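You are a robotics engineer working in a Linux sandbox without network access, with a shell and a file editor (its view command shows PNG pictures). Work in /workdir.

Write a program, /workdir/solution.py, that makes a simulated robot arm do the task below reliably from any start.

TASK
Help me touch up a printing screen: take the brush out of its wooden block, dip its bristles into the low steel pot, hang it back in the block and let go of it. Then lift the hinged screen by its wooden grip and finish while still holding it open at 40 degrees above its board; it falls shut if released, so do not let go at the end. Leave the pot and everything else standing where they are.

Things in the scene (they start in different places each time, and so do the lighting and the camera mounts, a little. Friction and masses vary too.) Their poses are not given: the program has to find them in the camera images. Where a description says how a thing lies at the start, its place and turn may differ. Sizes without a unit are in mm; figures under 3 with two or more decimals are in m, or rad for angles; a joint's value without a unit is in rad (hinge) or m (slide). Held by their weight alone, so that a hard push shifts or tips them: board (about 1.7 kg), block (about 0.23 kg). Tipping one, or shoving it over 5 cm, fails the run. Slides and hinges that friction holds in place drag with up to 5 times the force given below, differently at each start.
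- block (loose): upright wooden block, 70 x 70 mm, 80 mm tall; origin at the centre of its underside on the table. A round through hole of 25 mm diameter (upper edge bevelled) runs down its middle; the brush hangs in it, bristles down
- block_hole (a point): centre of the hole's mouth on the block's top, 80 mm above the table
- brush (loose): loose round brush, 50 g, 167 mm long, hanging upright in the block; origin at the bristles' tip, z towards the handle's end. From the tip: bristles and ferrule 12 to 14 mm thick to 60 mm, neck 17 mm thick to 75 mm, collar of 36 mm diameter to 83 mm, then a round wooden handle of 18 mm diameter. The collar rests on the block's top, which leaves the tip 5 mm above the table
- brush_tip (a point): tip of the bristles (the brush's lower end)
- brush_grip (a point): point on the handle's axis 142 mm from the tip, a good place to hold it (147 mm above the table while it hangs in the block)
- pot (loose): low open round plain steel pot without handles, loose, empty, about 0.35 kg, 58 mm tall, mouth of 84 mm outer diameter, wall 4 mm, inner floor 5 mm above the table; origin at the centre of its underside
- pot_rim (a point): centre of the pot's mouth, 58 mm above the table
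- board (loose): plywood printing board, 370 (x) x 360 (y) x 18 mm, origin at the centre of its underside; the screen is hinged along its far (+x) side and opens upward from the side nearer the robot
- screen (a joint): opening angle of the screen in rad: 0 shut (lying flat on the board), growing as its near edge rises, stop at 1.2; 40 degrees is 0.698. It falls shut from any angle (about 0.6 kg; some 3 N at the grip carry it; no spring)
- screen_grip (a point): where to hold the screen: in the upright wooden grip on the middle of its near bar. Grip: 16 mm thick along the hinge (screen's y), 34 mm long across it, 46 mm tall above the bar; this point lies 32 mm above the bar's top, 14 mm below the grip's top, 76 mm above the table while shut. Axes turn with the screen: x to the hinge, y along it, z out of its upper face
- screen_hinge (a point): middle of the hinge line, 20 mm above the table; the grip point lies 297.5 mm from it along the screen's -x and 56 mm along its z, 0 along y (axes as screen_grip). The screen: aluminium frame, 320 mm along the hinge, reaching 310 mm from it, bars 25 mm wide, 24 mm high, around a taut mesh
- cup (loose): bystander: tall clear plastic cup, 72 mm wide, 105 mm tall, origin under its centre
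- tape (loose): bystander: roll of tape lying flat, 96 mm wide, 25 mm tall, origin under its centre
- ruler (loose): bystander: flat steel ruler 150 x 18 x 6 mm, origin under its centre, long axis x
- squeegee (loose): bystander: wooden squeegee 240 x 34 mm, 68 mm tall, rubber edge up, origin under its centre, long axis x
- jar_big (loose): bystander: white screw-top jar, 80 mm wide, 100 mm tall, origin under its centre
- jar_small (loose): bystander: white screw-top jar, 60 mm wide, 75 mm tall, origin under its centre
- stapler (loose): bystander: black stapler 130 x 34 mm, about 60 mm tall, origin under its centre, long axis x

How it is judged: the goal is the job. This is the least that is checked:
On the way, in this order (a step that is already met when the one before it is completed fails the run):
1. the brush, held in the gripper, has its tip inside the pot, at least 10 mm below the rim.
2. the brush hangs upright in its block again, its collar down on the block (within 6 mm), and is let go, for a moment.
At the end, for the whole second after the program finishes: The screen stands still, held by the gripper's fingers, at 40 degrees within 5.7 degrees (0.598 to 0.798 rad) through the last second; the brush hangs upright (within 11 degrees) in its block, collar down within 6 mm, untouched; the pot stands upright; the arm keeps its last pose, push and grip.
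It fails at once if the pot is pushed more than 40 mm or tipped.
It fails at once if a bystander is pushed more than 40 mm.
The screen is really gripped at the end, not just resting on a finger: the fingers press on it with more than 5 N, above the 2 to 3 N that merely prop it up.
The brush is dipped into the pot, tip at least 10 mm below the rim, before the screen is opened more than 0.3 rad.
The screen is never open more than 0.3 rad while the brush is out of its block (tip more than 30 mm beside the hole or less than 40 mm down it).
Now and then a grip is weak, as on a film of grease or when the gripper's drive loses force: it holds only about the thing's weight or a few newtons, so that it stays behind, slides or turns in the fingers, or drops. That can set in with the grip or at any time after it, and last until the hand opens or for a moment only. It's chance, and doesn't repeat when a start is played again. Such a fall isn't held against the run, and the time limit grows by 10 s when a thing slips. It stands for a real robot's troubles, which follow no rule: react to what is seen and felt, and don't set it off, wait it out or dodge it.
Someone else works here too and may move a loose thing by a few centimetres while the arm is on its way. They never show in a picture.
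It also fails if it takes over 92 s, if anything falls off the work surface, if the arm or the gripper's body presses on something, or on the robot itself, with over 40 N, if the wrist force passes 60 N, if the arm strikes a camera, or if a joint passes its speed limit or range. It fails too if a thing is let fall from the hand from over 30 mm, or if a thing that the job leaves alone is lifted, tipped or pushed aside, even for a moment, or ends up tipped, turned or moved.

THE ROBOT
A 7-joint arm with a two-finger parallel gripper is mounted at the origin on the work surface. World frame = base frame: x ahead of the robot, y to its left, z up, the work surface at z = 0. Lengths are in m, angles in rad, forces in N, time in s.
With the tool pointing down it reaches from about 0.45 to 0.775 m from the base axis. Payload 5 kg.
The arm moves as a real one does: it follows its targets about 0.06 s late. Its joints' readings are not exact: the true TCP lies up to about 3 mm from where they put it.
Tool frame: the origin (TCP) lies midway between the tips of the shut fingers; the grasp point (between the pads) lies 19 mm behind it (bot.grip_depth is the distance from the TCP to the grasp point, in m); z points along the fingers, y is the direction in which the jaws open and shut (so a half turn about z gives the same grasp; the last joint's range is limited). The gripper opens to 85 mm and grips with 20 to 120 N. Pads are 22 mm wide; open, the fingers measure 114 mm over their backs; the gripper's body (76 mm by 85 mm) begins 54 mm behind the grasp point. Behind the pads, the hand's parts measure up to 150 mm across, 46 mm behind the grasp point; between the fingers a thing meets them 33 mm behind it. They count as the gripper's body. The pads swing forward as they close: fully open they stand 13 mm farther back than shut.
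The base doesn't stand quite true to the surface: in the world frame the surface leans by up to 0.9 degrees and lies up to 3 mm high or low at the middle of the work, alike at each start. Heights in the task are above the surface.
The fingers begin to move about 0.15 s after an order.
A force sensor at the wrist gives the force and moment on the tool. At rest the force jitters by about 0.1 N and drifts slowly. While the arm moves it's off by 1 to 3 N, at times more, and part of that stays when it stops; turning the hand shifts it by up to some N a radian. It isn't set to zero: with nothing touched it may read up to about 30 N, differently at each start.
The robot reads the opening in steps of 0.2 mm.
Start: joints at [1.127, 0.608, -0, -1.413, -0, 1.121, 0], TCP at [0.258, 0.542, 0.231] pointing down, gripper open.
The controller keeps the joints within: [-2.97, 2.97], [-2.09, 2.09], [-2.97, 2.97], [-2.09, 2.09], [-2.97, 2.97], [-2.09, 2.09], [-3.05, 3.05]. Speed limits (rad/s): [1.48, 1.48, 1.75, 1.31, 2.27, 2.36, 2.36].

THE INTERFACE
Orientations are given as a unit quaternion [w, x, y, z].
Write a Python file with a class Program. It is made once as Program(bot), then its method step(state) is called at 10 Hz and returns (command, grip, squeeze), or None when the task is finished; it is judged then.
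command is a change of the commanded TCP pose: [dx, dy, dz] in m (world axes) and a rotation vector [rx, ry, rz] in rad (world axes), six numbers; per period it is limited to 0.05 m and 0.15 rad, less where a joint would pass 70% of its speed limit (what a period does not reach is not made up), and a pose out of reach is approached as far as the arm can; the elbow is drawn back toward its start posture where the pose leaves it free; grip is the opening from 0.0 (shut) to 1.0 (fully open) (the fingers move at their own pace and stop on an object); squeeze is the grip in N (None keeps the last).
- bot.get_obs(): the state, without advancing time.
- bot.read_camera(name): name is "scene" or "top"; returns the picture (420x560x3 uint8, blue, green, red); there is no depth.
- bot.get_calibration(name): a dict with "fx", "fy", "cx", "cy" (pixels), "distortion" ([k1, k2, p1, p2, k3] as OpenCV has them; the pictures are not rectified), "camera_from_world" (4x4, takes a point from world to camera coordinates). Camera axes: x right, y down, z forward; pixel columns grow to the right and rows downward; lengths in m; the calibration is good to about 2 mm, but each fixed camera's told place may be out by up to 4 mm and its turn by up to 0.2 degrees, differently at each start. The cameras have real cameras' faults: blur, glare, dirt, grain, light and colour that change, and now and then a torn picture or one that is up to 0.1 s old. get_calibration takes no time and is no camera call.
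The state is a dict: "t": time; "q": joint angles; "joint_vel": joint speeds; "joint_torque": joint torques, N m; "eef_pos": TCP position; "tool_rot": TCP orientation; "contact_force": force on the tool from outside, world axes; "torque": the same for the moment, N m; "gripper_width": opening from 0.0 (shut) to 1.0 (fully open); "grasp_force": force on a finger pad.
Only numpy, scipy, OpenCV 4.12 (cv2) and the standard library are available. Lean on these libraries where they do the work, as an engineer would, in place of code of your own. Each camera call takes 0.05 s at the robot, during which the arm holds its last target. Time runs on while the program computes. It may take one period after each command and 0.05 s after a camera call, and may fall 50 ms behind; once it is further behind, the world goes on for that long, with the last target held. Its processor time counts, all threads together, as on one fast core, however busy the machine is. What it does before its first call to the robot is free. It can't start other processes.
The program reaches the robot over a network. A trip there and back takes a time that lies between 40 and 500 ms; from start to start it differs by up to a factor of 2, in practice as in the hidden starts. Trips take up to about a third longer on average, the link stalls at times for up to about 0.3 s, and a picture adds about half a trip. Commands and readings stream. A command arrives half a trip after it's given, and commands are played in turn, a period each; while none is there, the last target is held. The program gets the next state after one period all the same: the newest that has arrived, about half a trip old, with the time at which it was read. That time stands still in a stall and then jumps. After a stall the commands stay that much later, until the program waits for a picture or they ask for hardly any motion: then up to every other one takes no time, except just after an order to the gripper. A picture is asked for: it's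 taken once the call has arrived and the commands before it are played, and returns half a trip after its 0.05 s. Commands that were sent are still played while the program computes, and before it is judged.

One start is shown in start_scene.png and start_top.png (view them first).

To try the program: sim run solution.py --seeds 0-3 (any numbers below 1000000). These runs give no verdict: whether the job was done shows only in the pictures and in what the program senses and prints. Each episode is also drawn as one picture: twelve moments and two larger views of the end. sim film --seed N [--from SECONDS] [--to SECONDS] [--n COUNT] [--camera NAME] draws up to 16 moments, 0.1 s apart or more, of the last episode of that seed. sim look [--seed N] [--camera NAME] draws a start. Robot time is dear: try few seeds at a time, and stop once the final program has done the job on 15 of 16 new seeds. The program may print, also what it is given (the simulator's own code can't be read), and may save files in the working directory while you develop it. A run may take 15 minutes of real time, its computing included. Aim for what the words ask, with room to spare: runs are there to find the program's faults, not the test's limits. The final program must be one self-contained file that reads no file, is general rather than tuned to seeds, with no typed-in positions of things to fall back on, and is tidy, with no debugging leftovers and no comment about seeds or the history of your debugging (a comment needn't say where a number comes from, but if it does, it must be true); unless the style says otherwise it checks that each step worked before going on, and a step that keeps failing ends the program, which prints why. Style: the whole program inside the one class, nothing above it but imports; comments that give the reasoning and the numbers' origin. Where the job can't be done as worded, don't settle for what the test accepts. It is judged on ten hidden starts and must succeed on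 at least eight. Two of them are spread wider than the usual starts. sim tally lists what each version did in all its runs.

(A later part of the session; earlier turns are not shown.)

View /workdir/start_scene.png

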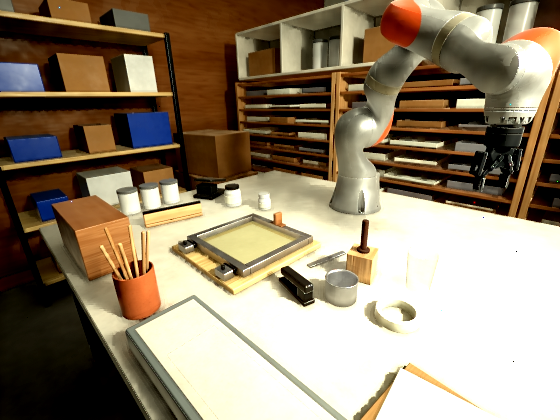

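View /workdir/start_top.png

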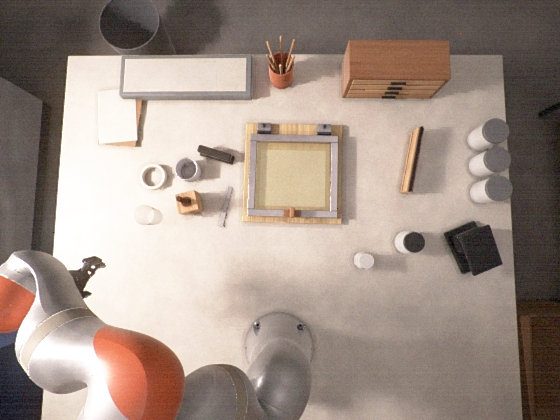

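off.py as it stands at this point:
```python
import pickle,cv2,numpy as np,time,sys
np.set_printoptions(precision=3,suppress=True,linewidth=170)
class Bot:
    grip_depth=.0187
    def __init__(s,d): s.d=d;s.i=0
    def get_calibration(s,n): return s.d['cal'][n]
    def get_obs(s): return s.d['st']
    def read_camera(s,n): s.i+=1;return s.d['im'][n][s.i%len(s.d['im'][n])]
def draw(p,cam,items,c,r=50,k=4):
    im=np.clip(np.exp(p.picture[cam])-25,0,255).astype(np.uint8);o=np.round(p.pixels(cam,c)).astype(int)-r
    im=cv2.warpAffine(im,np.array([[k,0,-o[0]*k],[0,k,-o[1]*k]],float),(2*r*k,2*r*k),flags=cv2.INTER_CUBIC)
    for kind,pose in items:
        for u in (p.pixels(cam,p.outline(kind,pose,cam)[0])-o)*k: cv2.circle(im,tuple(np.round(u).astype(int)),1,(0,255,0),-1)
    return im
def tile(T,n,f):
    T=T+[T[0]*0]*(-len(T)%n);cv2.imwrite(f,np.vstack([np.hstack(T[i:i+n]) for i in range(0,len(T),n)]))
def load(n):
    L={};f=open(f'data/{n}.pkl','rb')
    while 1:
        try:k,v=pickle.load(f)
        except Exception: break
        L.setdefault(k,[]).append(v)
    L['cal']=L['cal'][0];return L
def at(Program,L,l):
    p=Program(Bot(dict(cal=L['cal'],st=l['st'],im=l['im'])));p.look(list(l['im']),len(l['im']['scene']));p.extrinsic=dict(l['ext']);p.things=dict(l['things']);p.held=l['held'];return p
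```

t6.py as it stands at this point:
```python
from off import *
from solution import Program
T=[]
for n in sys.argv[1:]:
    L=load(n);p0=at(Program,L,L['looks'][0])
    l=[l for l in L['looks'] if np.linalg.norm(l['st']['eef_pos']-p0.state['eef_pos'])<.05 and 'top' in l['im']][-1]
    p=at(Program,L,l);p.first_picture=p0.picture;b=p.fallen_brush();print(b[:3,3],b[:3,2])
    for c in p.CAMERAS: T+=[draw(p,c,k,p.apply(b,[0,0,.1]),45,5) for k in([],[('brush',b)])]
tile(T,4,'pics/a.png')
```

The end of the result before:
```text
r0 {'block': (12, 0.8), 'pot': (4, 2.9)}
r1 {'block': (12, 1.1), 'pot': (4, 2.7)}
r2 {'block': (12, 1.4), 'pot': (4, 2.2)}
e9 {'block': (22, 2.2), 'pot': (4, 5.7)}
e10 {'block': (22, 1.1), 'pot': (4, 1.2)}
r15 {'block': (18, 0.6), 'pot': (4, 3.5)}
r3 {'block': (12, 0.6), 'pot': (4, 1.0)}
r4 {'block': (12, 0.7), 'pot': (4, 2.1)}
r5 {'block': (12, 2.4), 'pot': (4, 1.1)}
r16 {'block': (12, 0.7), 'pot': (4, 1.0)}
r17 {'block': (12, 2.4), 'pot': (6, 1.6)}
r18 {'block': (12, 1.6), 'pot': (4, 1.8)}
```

```bash
cd /workdir; sim run solution.py --seeds 100-107
```

```text
seed 100: ran (42.03 s, 1.72 s of it while the program computed)
  peaks (forces smoothed over 0.04 s; joint_speed as a share of its limit): {'wrist_N': 21.03, 'joint_speed': 0.52}
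  printed:
    Done: the brush is dipped and hung back, and the screen is held open.
seed 101: ran (44.91 s, 1.23 s of it while the program computed)
  peaks (forces smoothed over 0.04 s; joint_speed as a share of its limit): {'wrist_N': 17.77, 'joint_speed': 0.5}
  printed:
    Done: the brush is dipped and hung back, and the screen is held open.
seed 102: ran (55.46 s, 1.55 s of it while the program computed)
  peaks (forces smoothed over 0.04 s; joint_speed as a share of its limit): {'wrist_N': 14.61, 'joint_speed': 0.6}; upsets: ['board was moved 26 mm at 39.6 s']
  printed:
    Done: the brush is dipped and hung back, and the screen is held open.
seed 103: ran (45.8 s, 1.03 s of it while the program computed)
  peaks (forces smoothed over 0.04 s; joint_speed as a share of its limit): {'wrist_N': 15.06, 'joint_speed': 0.47}; upsets: ['board was moved 18 mm at 30.4 s']
  printed:
    Done: the brush is dipped and hung back, and the screen is held open.
seed 104: ran (42.18 s, 0.93 s of it while the program computed)
  peaks (forces smoothed over 0.04 s; joint_speed as a share of its limit): {'wrist_N': 12.6, 'joint_speed': 0.62}
  printed:
    Done: the brush is dipped and hung back, and the screen is held open.
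seed 105: ran (49.26 s, 1.04 s of it while the program computed)
  peaks (forces smoothed over 0.04 s; joint_speed as a share of its limit): {'wrist_N': 12.69, 'joint_speed': 0.54}; upsets: ['board was moved 29 mm at 36.3 s']
  printed:
    Done: the brush is dipped and hung back, and the screen is held open.
seed 106: ran (39.82 s, 0.89 s of it while the program computed)
  peaks (forces smoothed over 0.04 s; joint_speed as a share of its limit): {'wrist_N': 12.75, 'joint_speed': 0.46}
  printed:
    Done: the brush is dipped and hung back, and the screen is held open.
seed 107: ran (46.1 s, 0.95 s of it while the program computed)
  peaks (forces smoothed over 0.04 s; joint_speed as a share of its limit): {'wrist_N': 14.71, 'joint_speed': 0.59}
  printed:
    Done: the brush is dipped and hung back, and the screen is held open.
seed 100 drawn, picture: /workdir/pics/film_58_100.png
seed 101 drawn, picture: /workdir/pics/film_58_101.png
seed 102 drawn, picture: /workdir/pics/film_58_102.png
seed 103 drawn, picture: /workdir/pics/film_58_103.png
seed 104 drawn, picture: /workdir/pics/film_58_104.png
seed 105 drawn, picture: /workdir/pics/film_58_105.png
seed 106 drawn, picture: /workdir/pics/film_58_106.png
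seed 107 drawn, picture: /workdir/pics/film_58_107.png
8 run
```

```bash
cd /workdir; sim run solution.py --seeds 108-115 | grep -v drawn; python3 - <<'E'
from off import *
import glob
I=[cv2.imread(glob.glob(f'pics/film_*_{s}.png')[0]) for s in range(100,116)]
tile([cv2.putText(i[720:1070,680:1130].copy(),str(100+k),(5,25),0,.8,(0,255,255),2) for k,i in enumerate(I)],4,'pics/a.png')
E
sim tally | tail -20
```

View /workdir/pics/a.png

```text
seed 108: ran (43.95 s, 1.39 s of it while the program computed)
  peaks (forces smoothed over 0.04 s; joint_speed as a share of its limit): {'wrist_N': 13.66, 'joint_speed': 0.59}; upsets: ['board was moved 27 mm at 29.8 s']
  printed:
    Done: the brush is dipped and hung back, and the screen is held open.
seed 109: ran (46.53 s, 0.79 s of it while the program computed)
  peaks (forces smoothed over 0.04 s; joint_speed as a share of its limit): {'wrist_N': 32.35, 'joint_speed': 0.61}
  printed:
    Done: the brush is dipped and hung back, and the screen is held open.
seed 110: ran (64.41 s, 1.16 s of it while the program computed)
  peaks (forces smoothed over 0.04 s; joint_speed as a share of its limit): {'wrist_N': 31.54, 'joint_speed': 0.56}
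  printed:
    Done: the brush is dipped and hung back, and the screen is held open.
seed 111: ran (41.64 s, 0.63 s of it while the program computed)
  peaks (forces smoothed over 0.04 s; joint_speed as a share of its limit): {'wrist_N': 25.94, 'joint_speed': 0.56}
  printed:
    Done: the brush is dipped and hung back, and the screen is held open.
seed 112: ran (50.97 s, 1.09 s of it while the program computed)
  peaks (forces smoothed over 0.04 s; joint_speed as a share of its limit): {'wrist_N': 17.65, 'joint_speed': 0.56}
  printed:
    Done: the brush is dipped and hung back, and the screen is held open.
seed 113: ran (44.9 s, 0.72 s of it while the program computed)
  peaks (forces smoothed over 0.04 s; joint_speed as a share of its limit): {'wrist_N': 14.77, 'joint_speed': 0.61}
  printed:
    Done: the brush is dipped and hung back, and the screen is held open.
seed 114: ran (45.61 s, 1.23 s of it while the program computed)
  peaks (forces smoothed over 0.04 s; joint_speed as a share of its limit): {'wrist_N': 19.23, 'joint_speed': 0.55}
  printed:
    Done: the brush is dipped and hung back, and the screen is held open.
seed 115: ran (44.88 s, 0.57 s of it while the program computed)
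  peaks (forces smoothed over 0.04 s; joint_speed as a share of its limit): {'wrist_N': 19.8, 'joint_speed': 0.5}
  printed:
    Done: the brush is dipped and hung back, and the screen is held open.
8 run
version 1, probe.py: 2 runs, on seeds 0-1; peak wrist force 0 N, highest fall 0 mm, largest shift of a thing to be left alone 0 mm
version 2, probe.py: 22 runs, on seeds 2-23; peak wrist force 0 N, highest fall 0 mm, largest shift of a thing to be left alone 0 mm
version 3, dev.py: 3 runs, on seeds 0-2; peak wrist force 60 N, highest fall 0 mm, largest shift of a thing to be left alone 0 mm
version 4, dev.py: 2 runs, on seeds 3-4; peak wrist force 50 N, highest fall 0 mm, largest shift of a thing to be left alone 0 mm
version 5, dev.py: 6 runs, on seeds 0-5; peak wrist force 33 N, highest fall 0 mm, largest shift of a thing to be left alone 0 mm
version 6, dev.py: 3 runs, on seeds 6-8; peak wrist force 62 N, highest fall 88 mm, largest shift of a thing to be left alone 3 mm
version 7, dev.py: 2 runs, on seeds 9-10; peak wrist force 65 N, highest fall 42 mm, largest shift of a thing to be left alone 0 mm
version 8, dev.py: 4 runs, on seeds 11-14; peak wrist force 20 N, highest fall 88 mm, largest shift of a thing to be left alone 0 mm
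version 9, dev.py: 2 runs, on seeds 9-10; peak wrist force 12 N, highest fall 31 mm, largest shift of a thing to be left alone 0 mm
version 10, dev.py: 4 runs, on seeds 15-18; peak wrist force 38 N, highest fall 0 mm, largest shift of a thing to be left alone 0 mm
version 11, solution.py as it stands: 16 runs, on seeds 100-115; peak wrist force 32 N, highest fall 0 mm, largest shift of a thing to be left alone 0 mm
```

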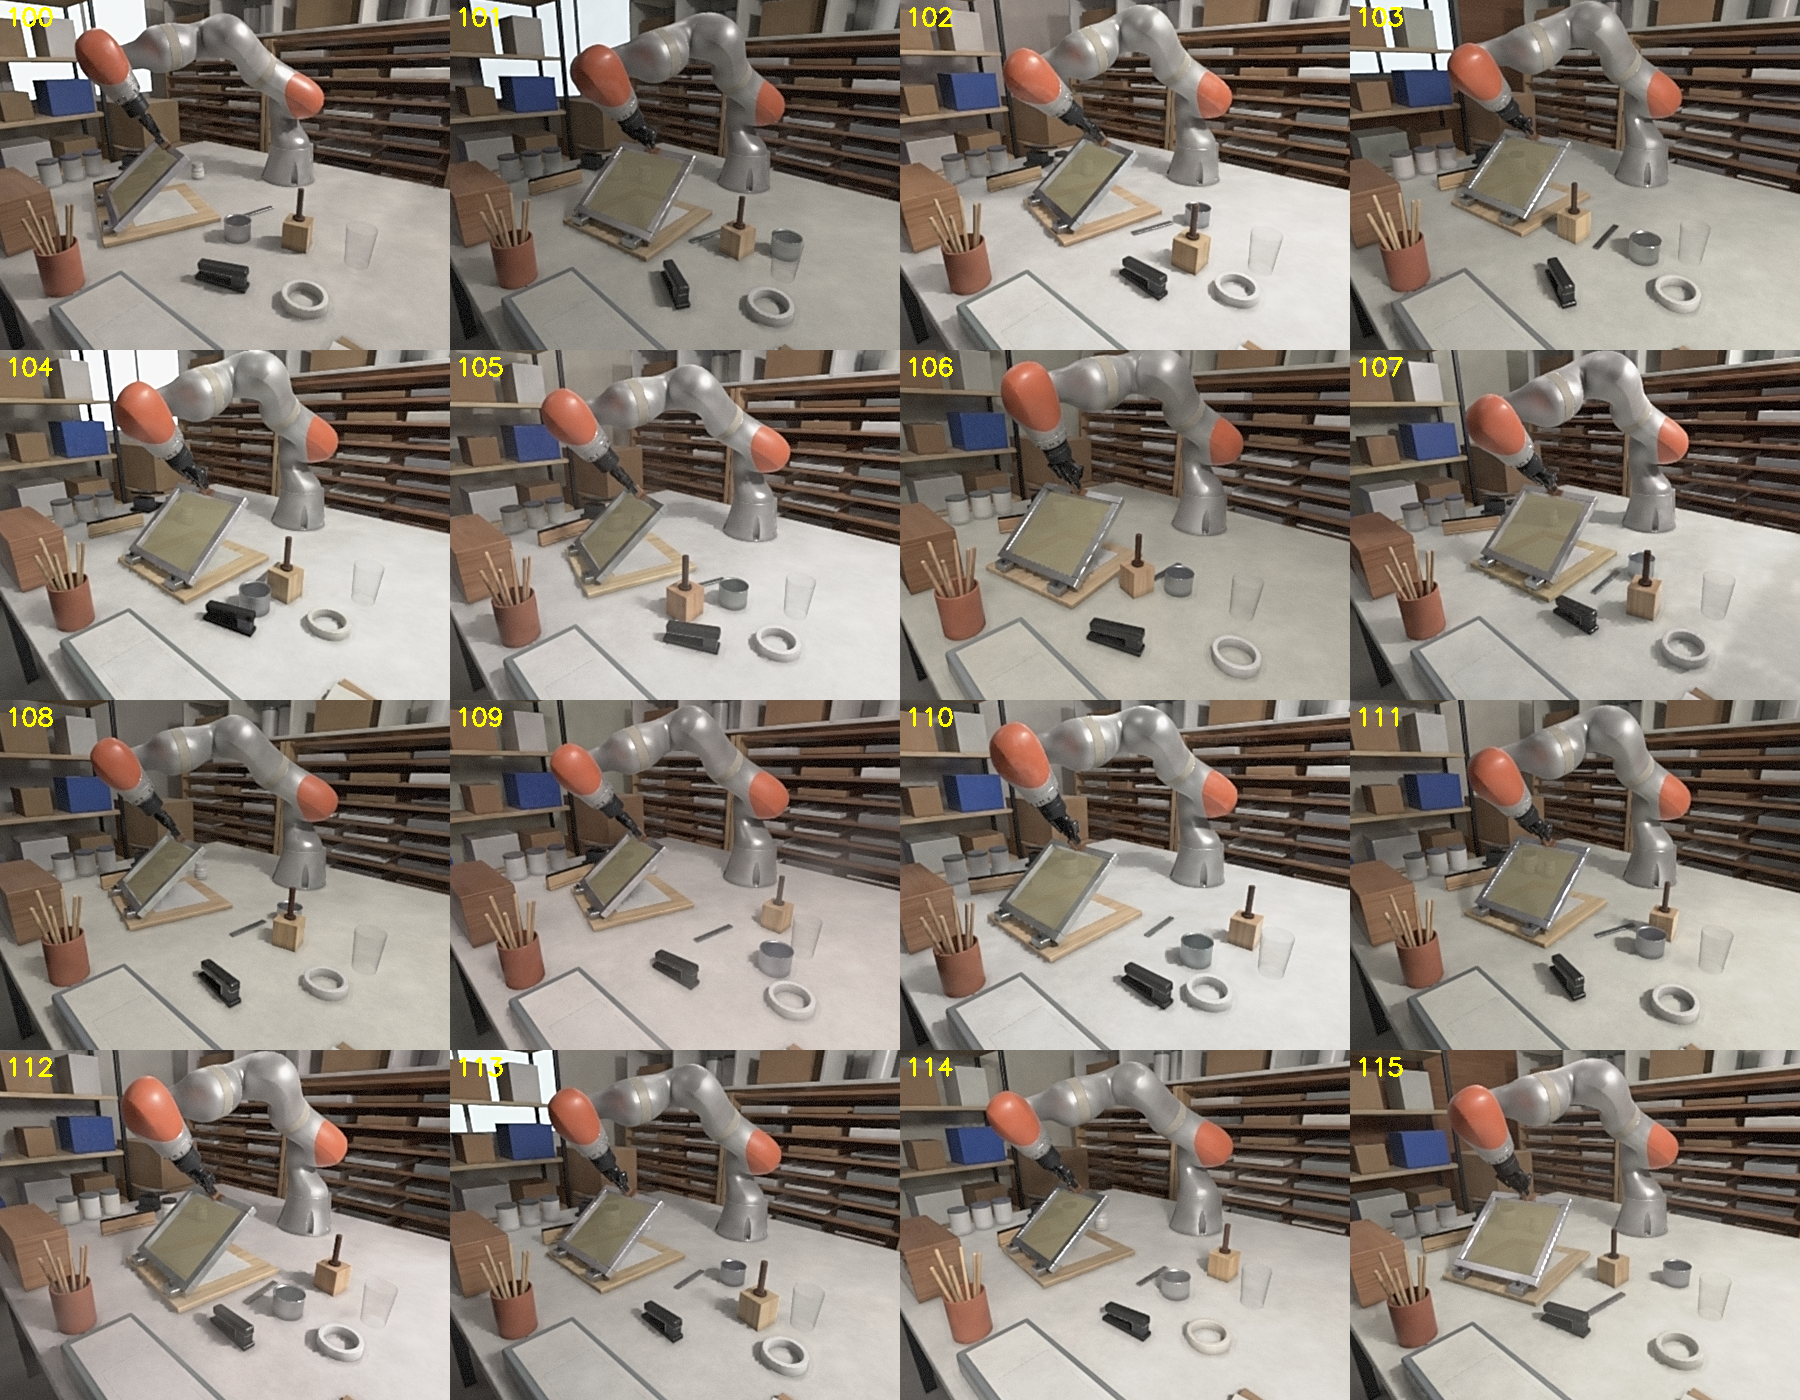

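```bash
cd /workdir; a=$(sim film --seed 110 --from 8 --to 62 --n 16 --camera scene | awk '{print $2}'); b=$(sim film --seed 102 --from 6 --to 28 --n 16 --camera scene| awk '{print $2}'); python3 -c "
import cv2,numpy as np;cv2.imwrite('pics/a.png',np.vstack([cv2.imread('$a'),cv2.imread('$b')]))"; grep -n -i 'seed\|open(\|print' solution.py; grep -n '^[^ ]' solution.py
```

View /workdir/pics/a.png

```text
12:    """Dip the brush, hang it back, then hold the printing screen open at 40 degrees.
80:            print("Done: the brush is dipped and hung back, and the screen is held open.")
82:            print(f"Giving up: {reason}.")
1:from itertools import product
3:import cv2
4:import numpy as np
5:from numpy.linalg import inv, norm
6:from scipy.ndimage import maximum_filter
7:from scipy.optimize import least_squares, minimize
8:from scipy.spatial.transform import Rotation
11:class Program:
```

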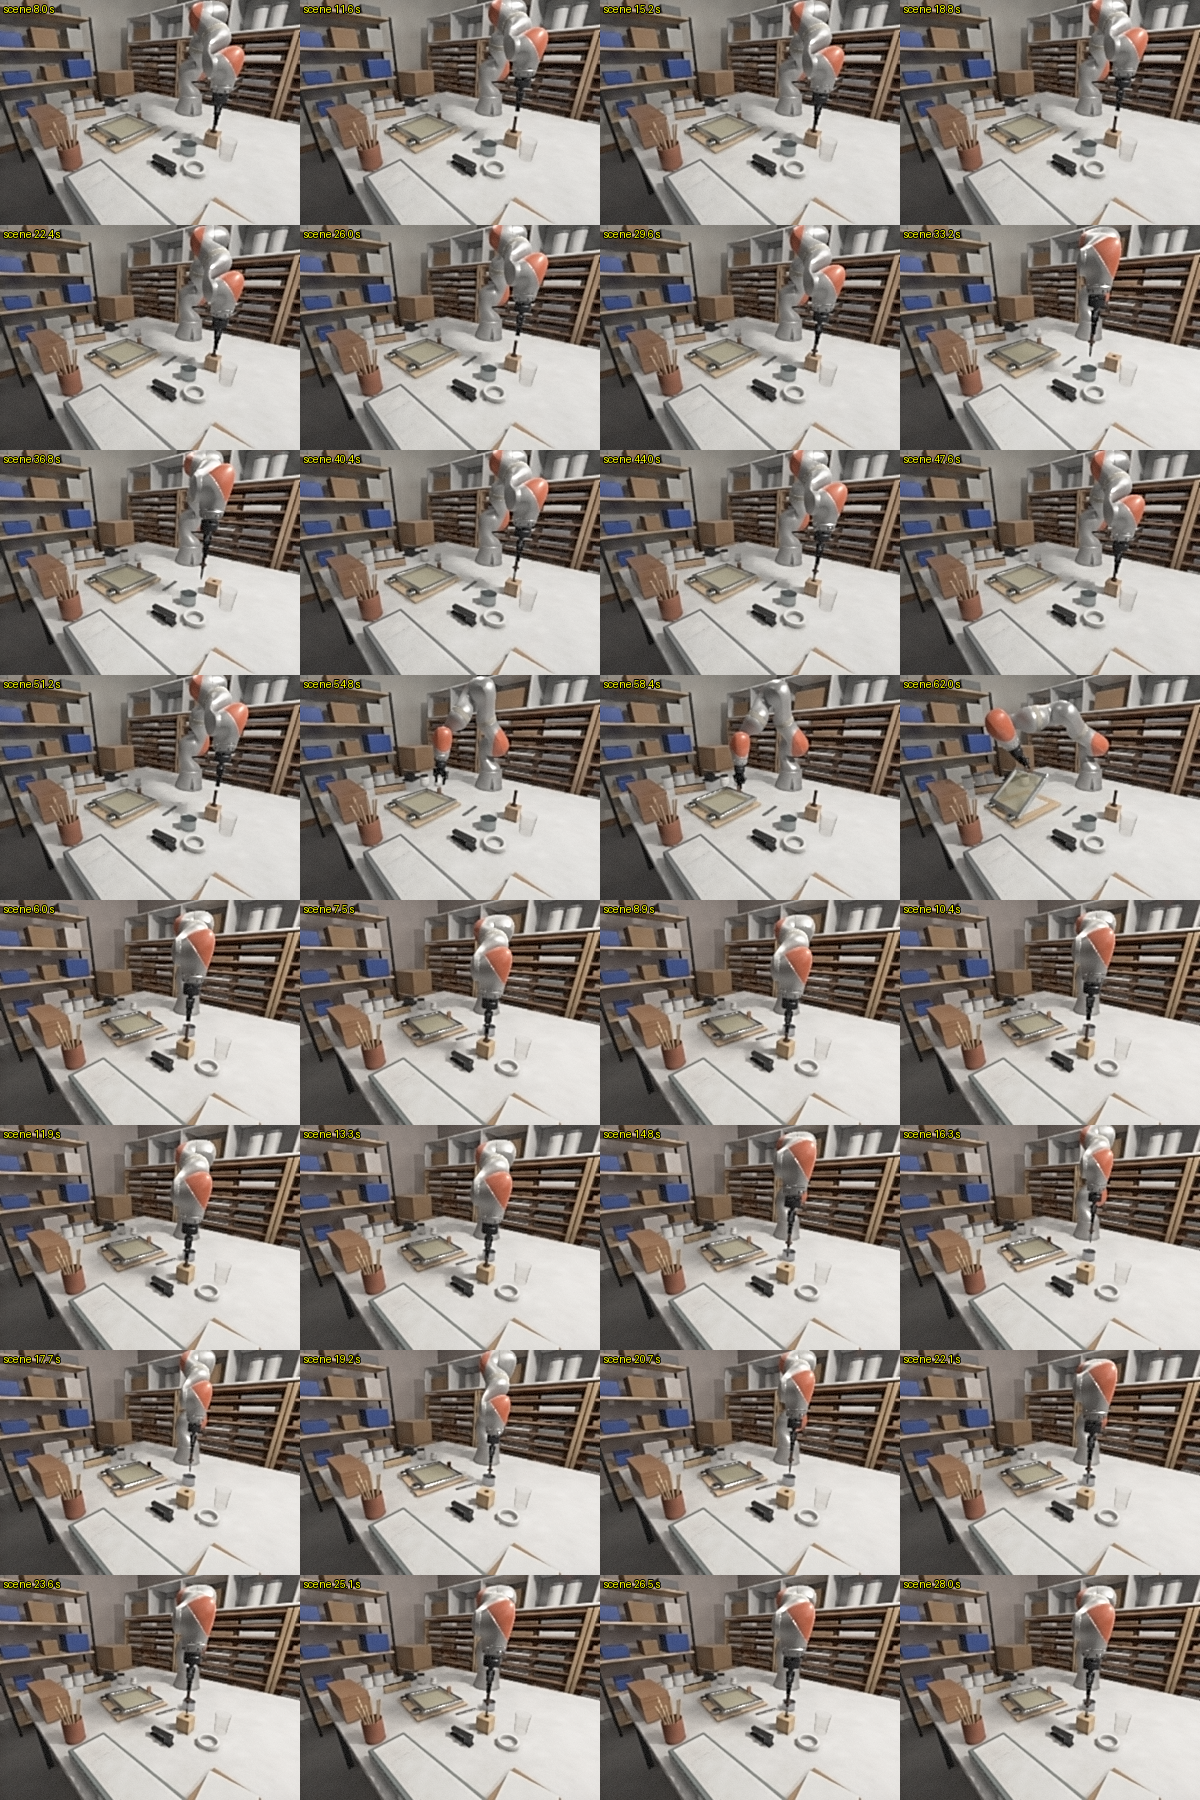

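```bash
cd /workdir; a=$(sim film --seed 110 --from 5 --to 12.5 --n 16 --camera scene | awk '{print $2}'); b=$(sim film --seed 110 --from 13 --to 20.5 --n 16 --camera scene| awk '{print $2}'); python3 - <<E
from off import *
T=[]
for f in('$a','$b'):
    i=cv2.imread(f)
    for r in range(4):
        for c in range(4):
            t=i[r*225:r*225+225,c*300:c*300+300];z=cv2.resize(t[65:160,188:243],None,fx=4,fy=4,interpolation=cv2.INTER_CUBIC);z[:28,:140]=cv2.resize(t[:14,:70],None,fx=2,fy=2);T.append(z)
tile(T,8,'pics/a.png')
E
```

View /workdir/pics/a.png

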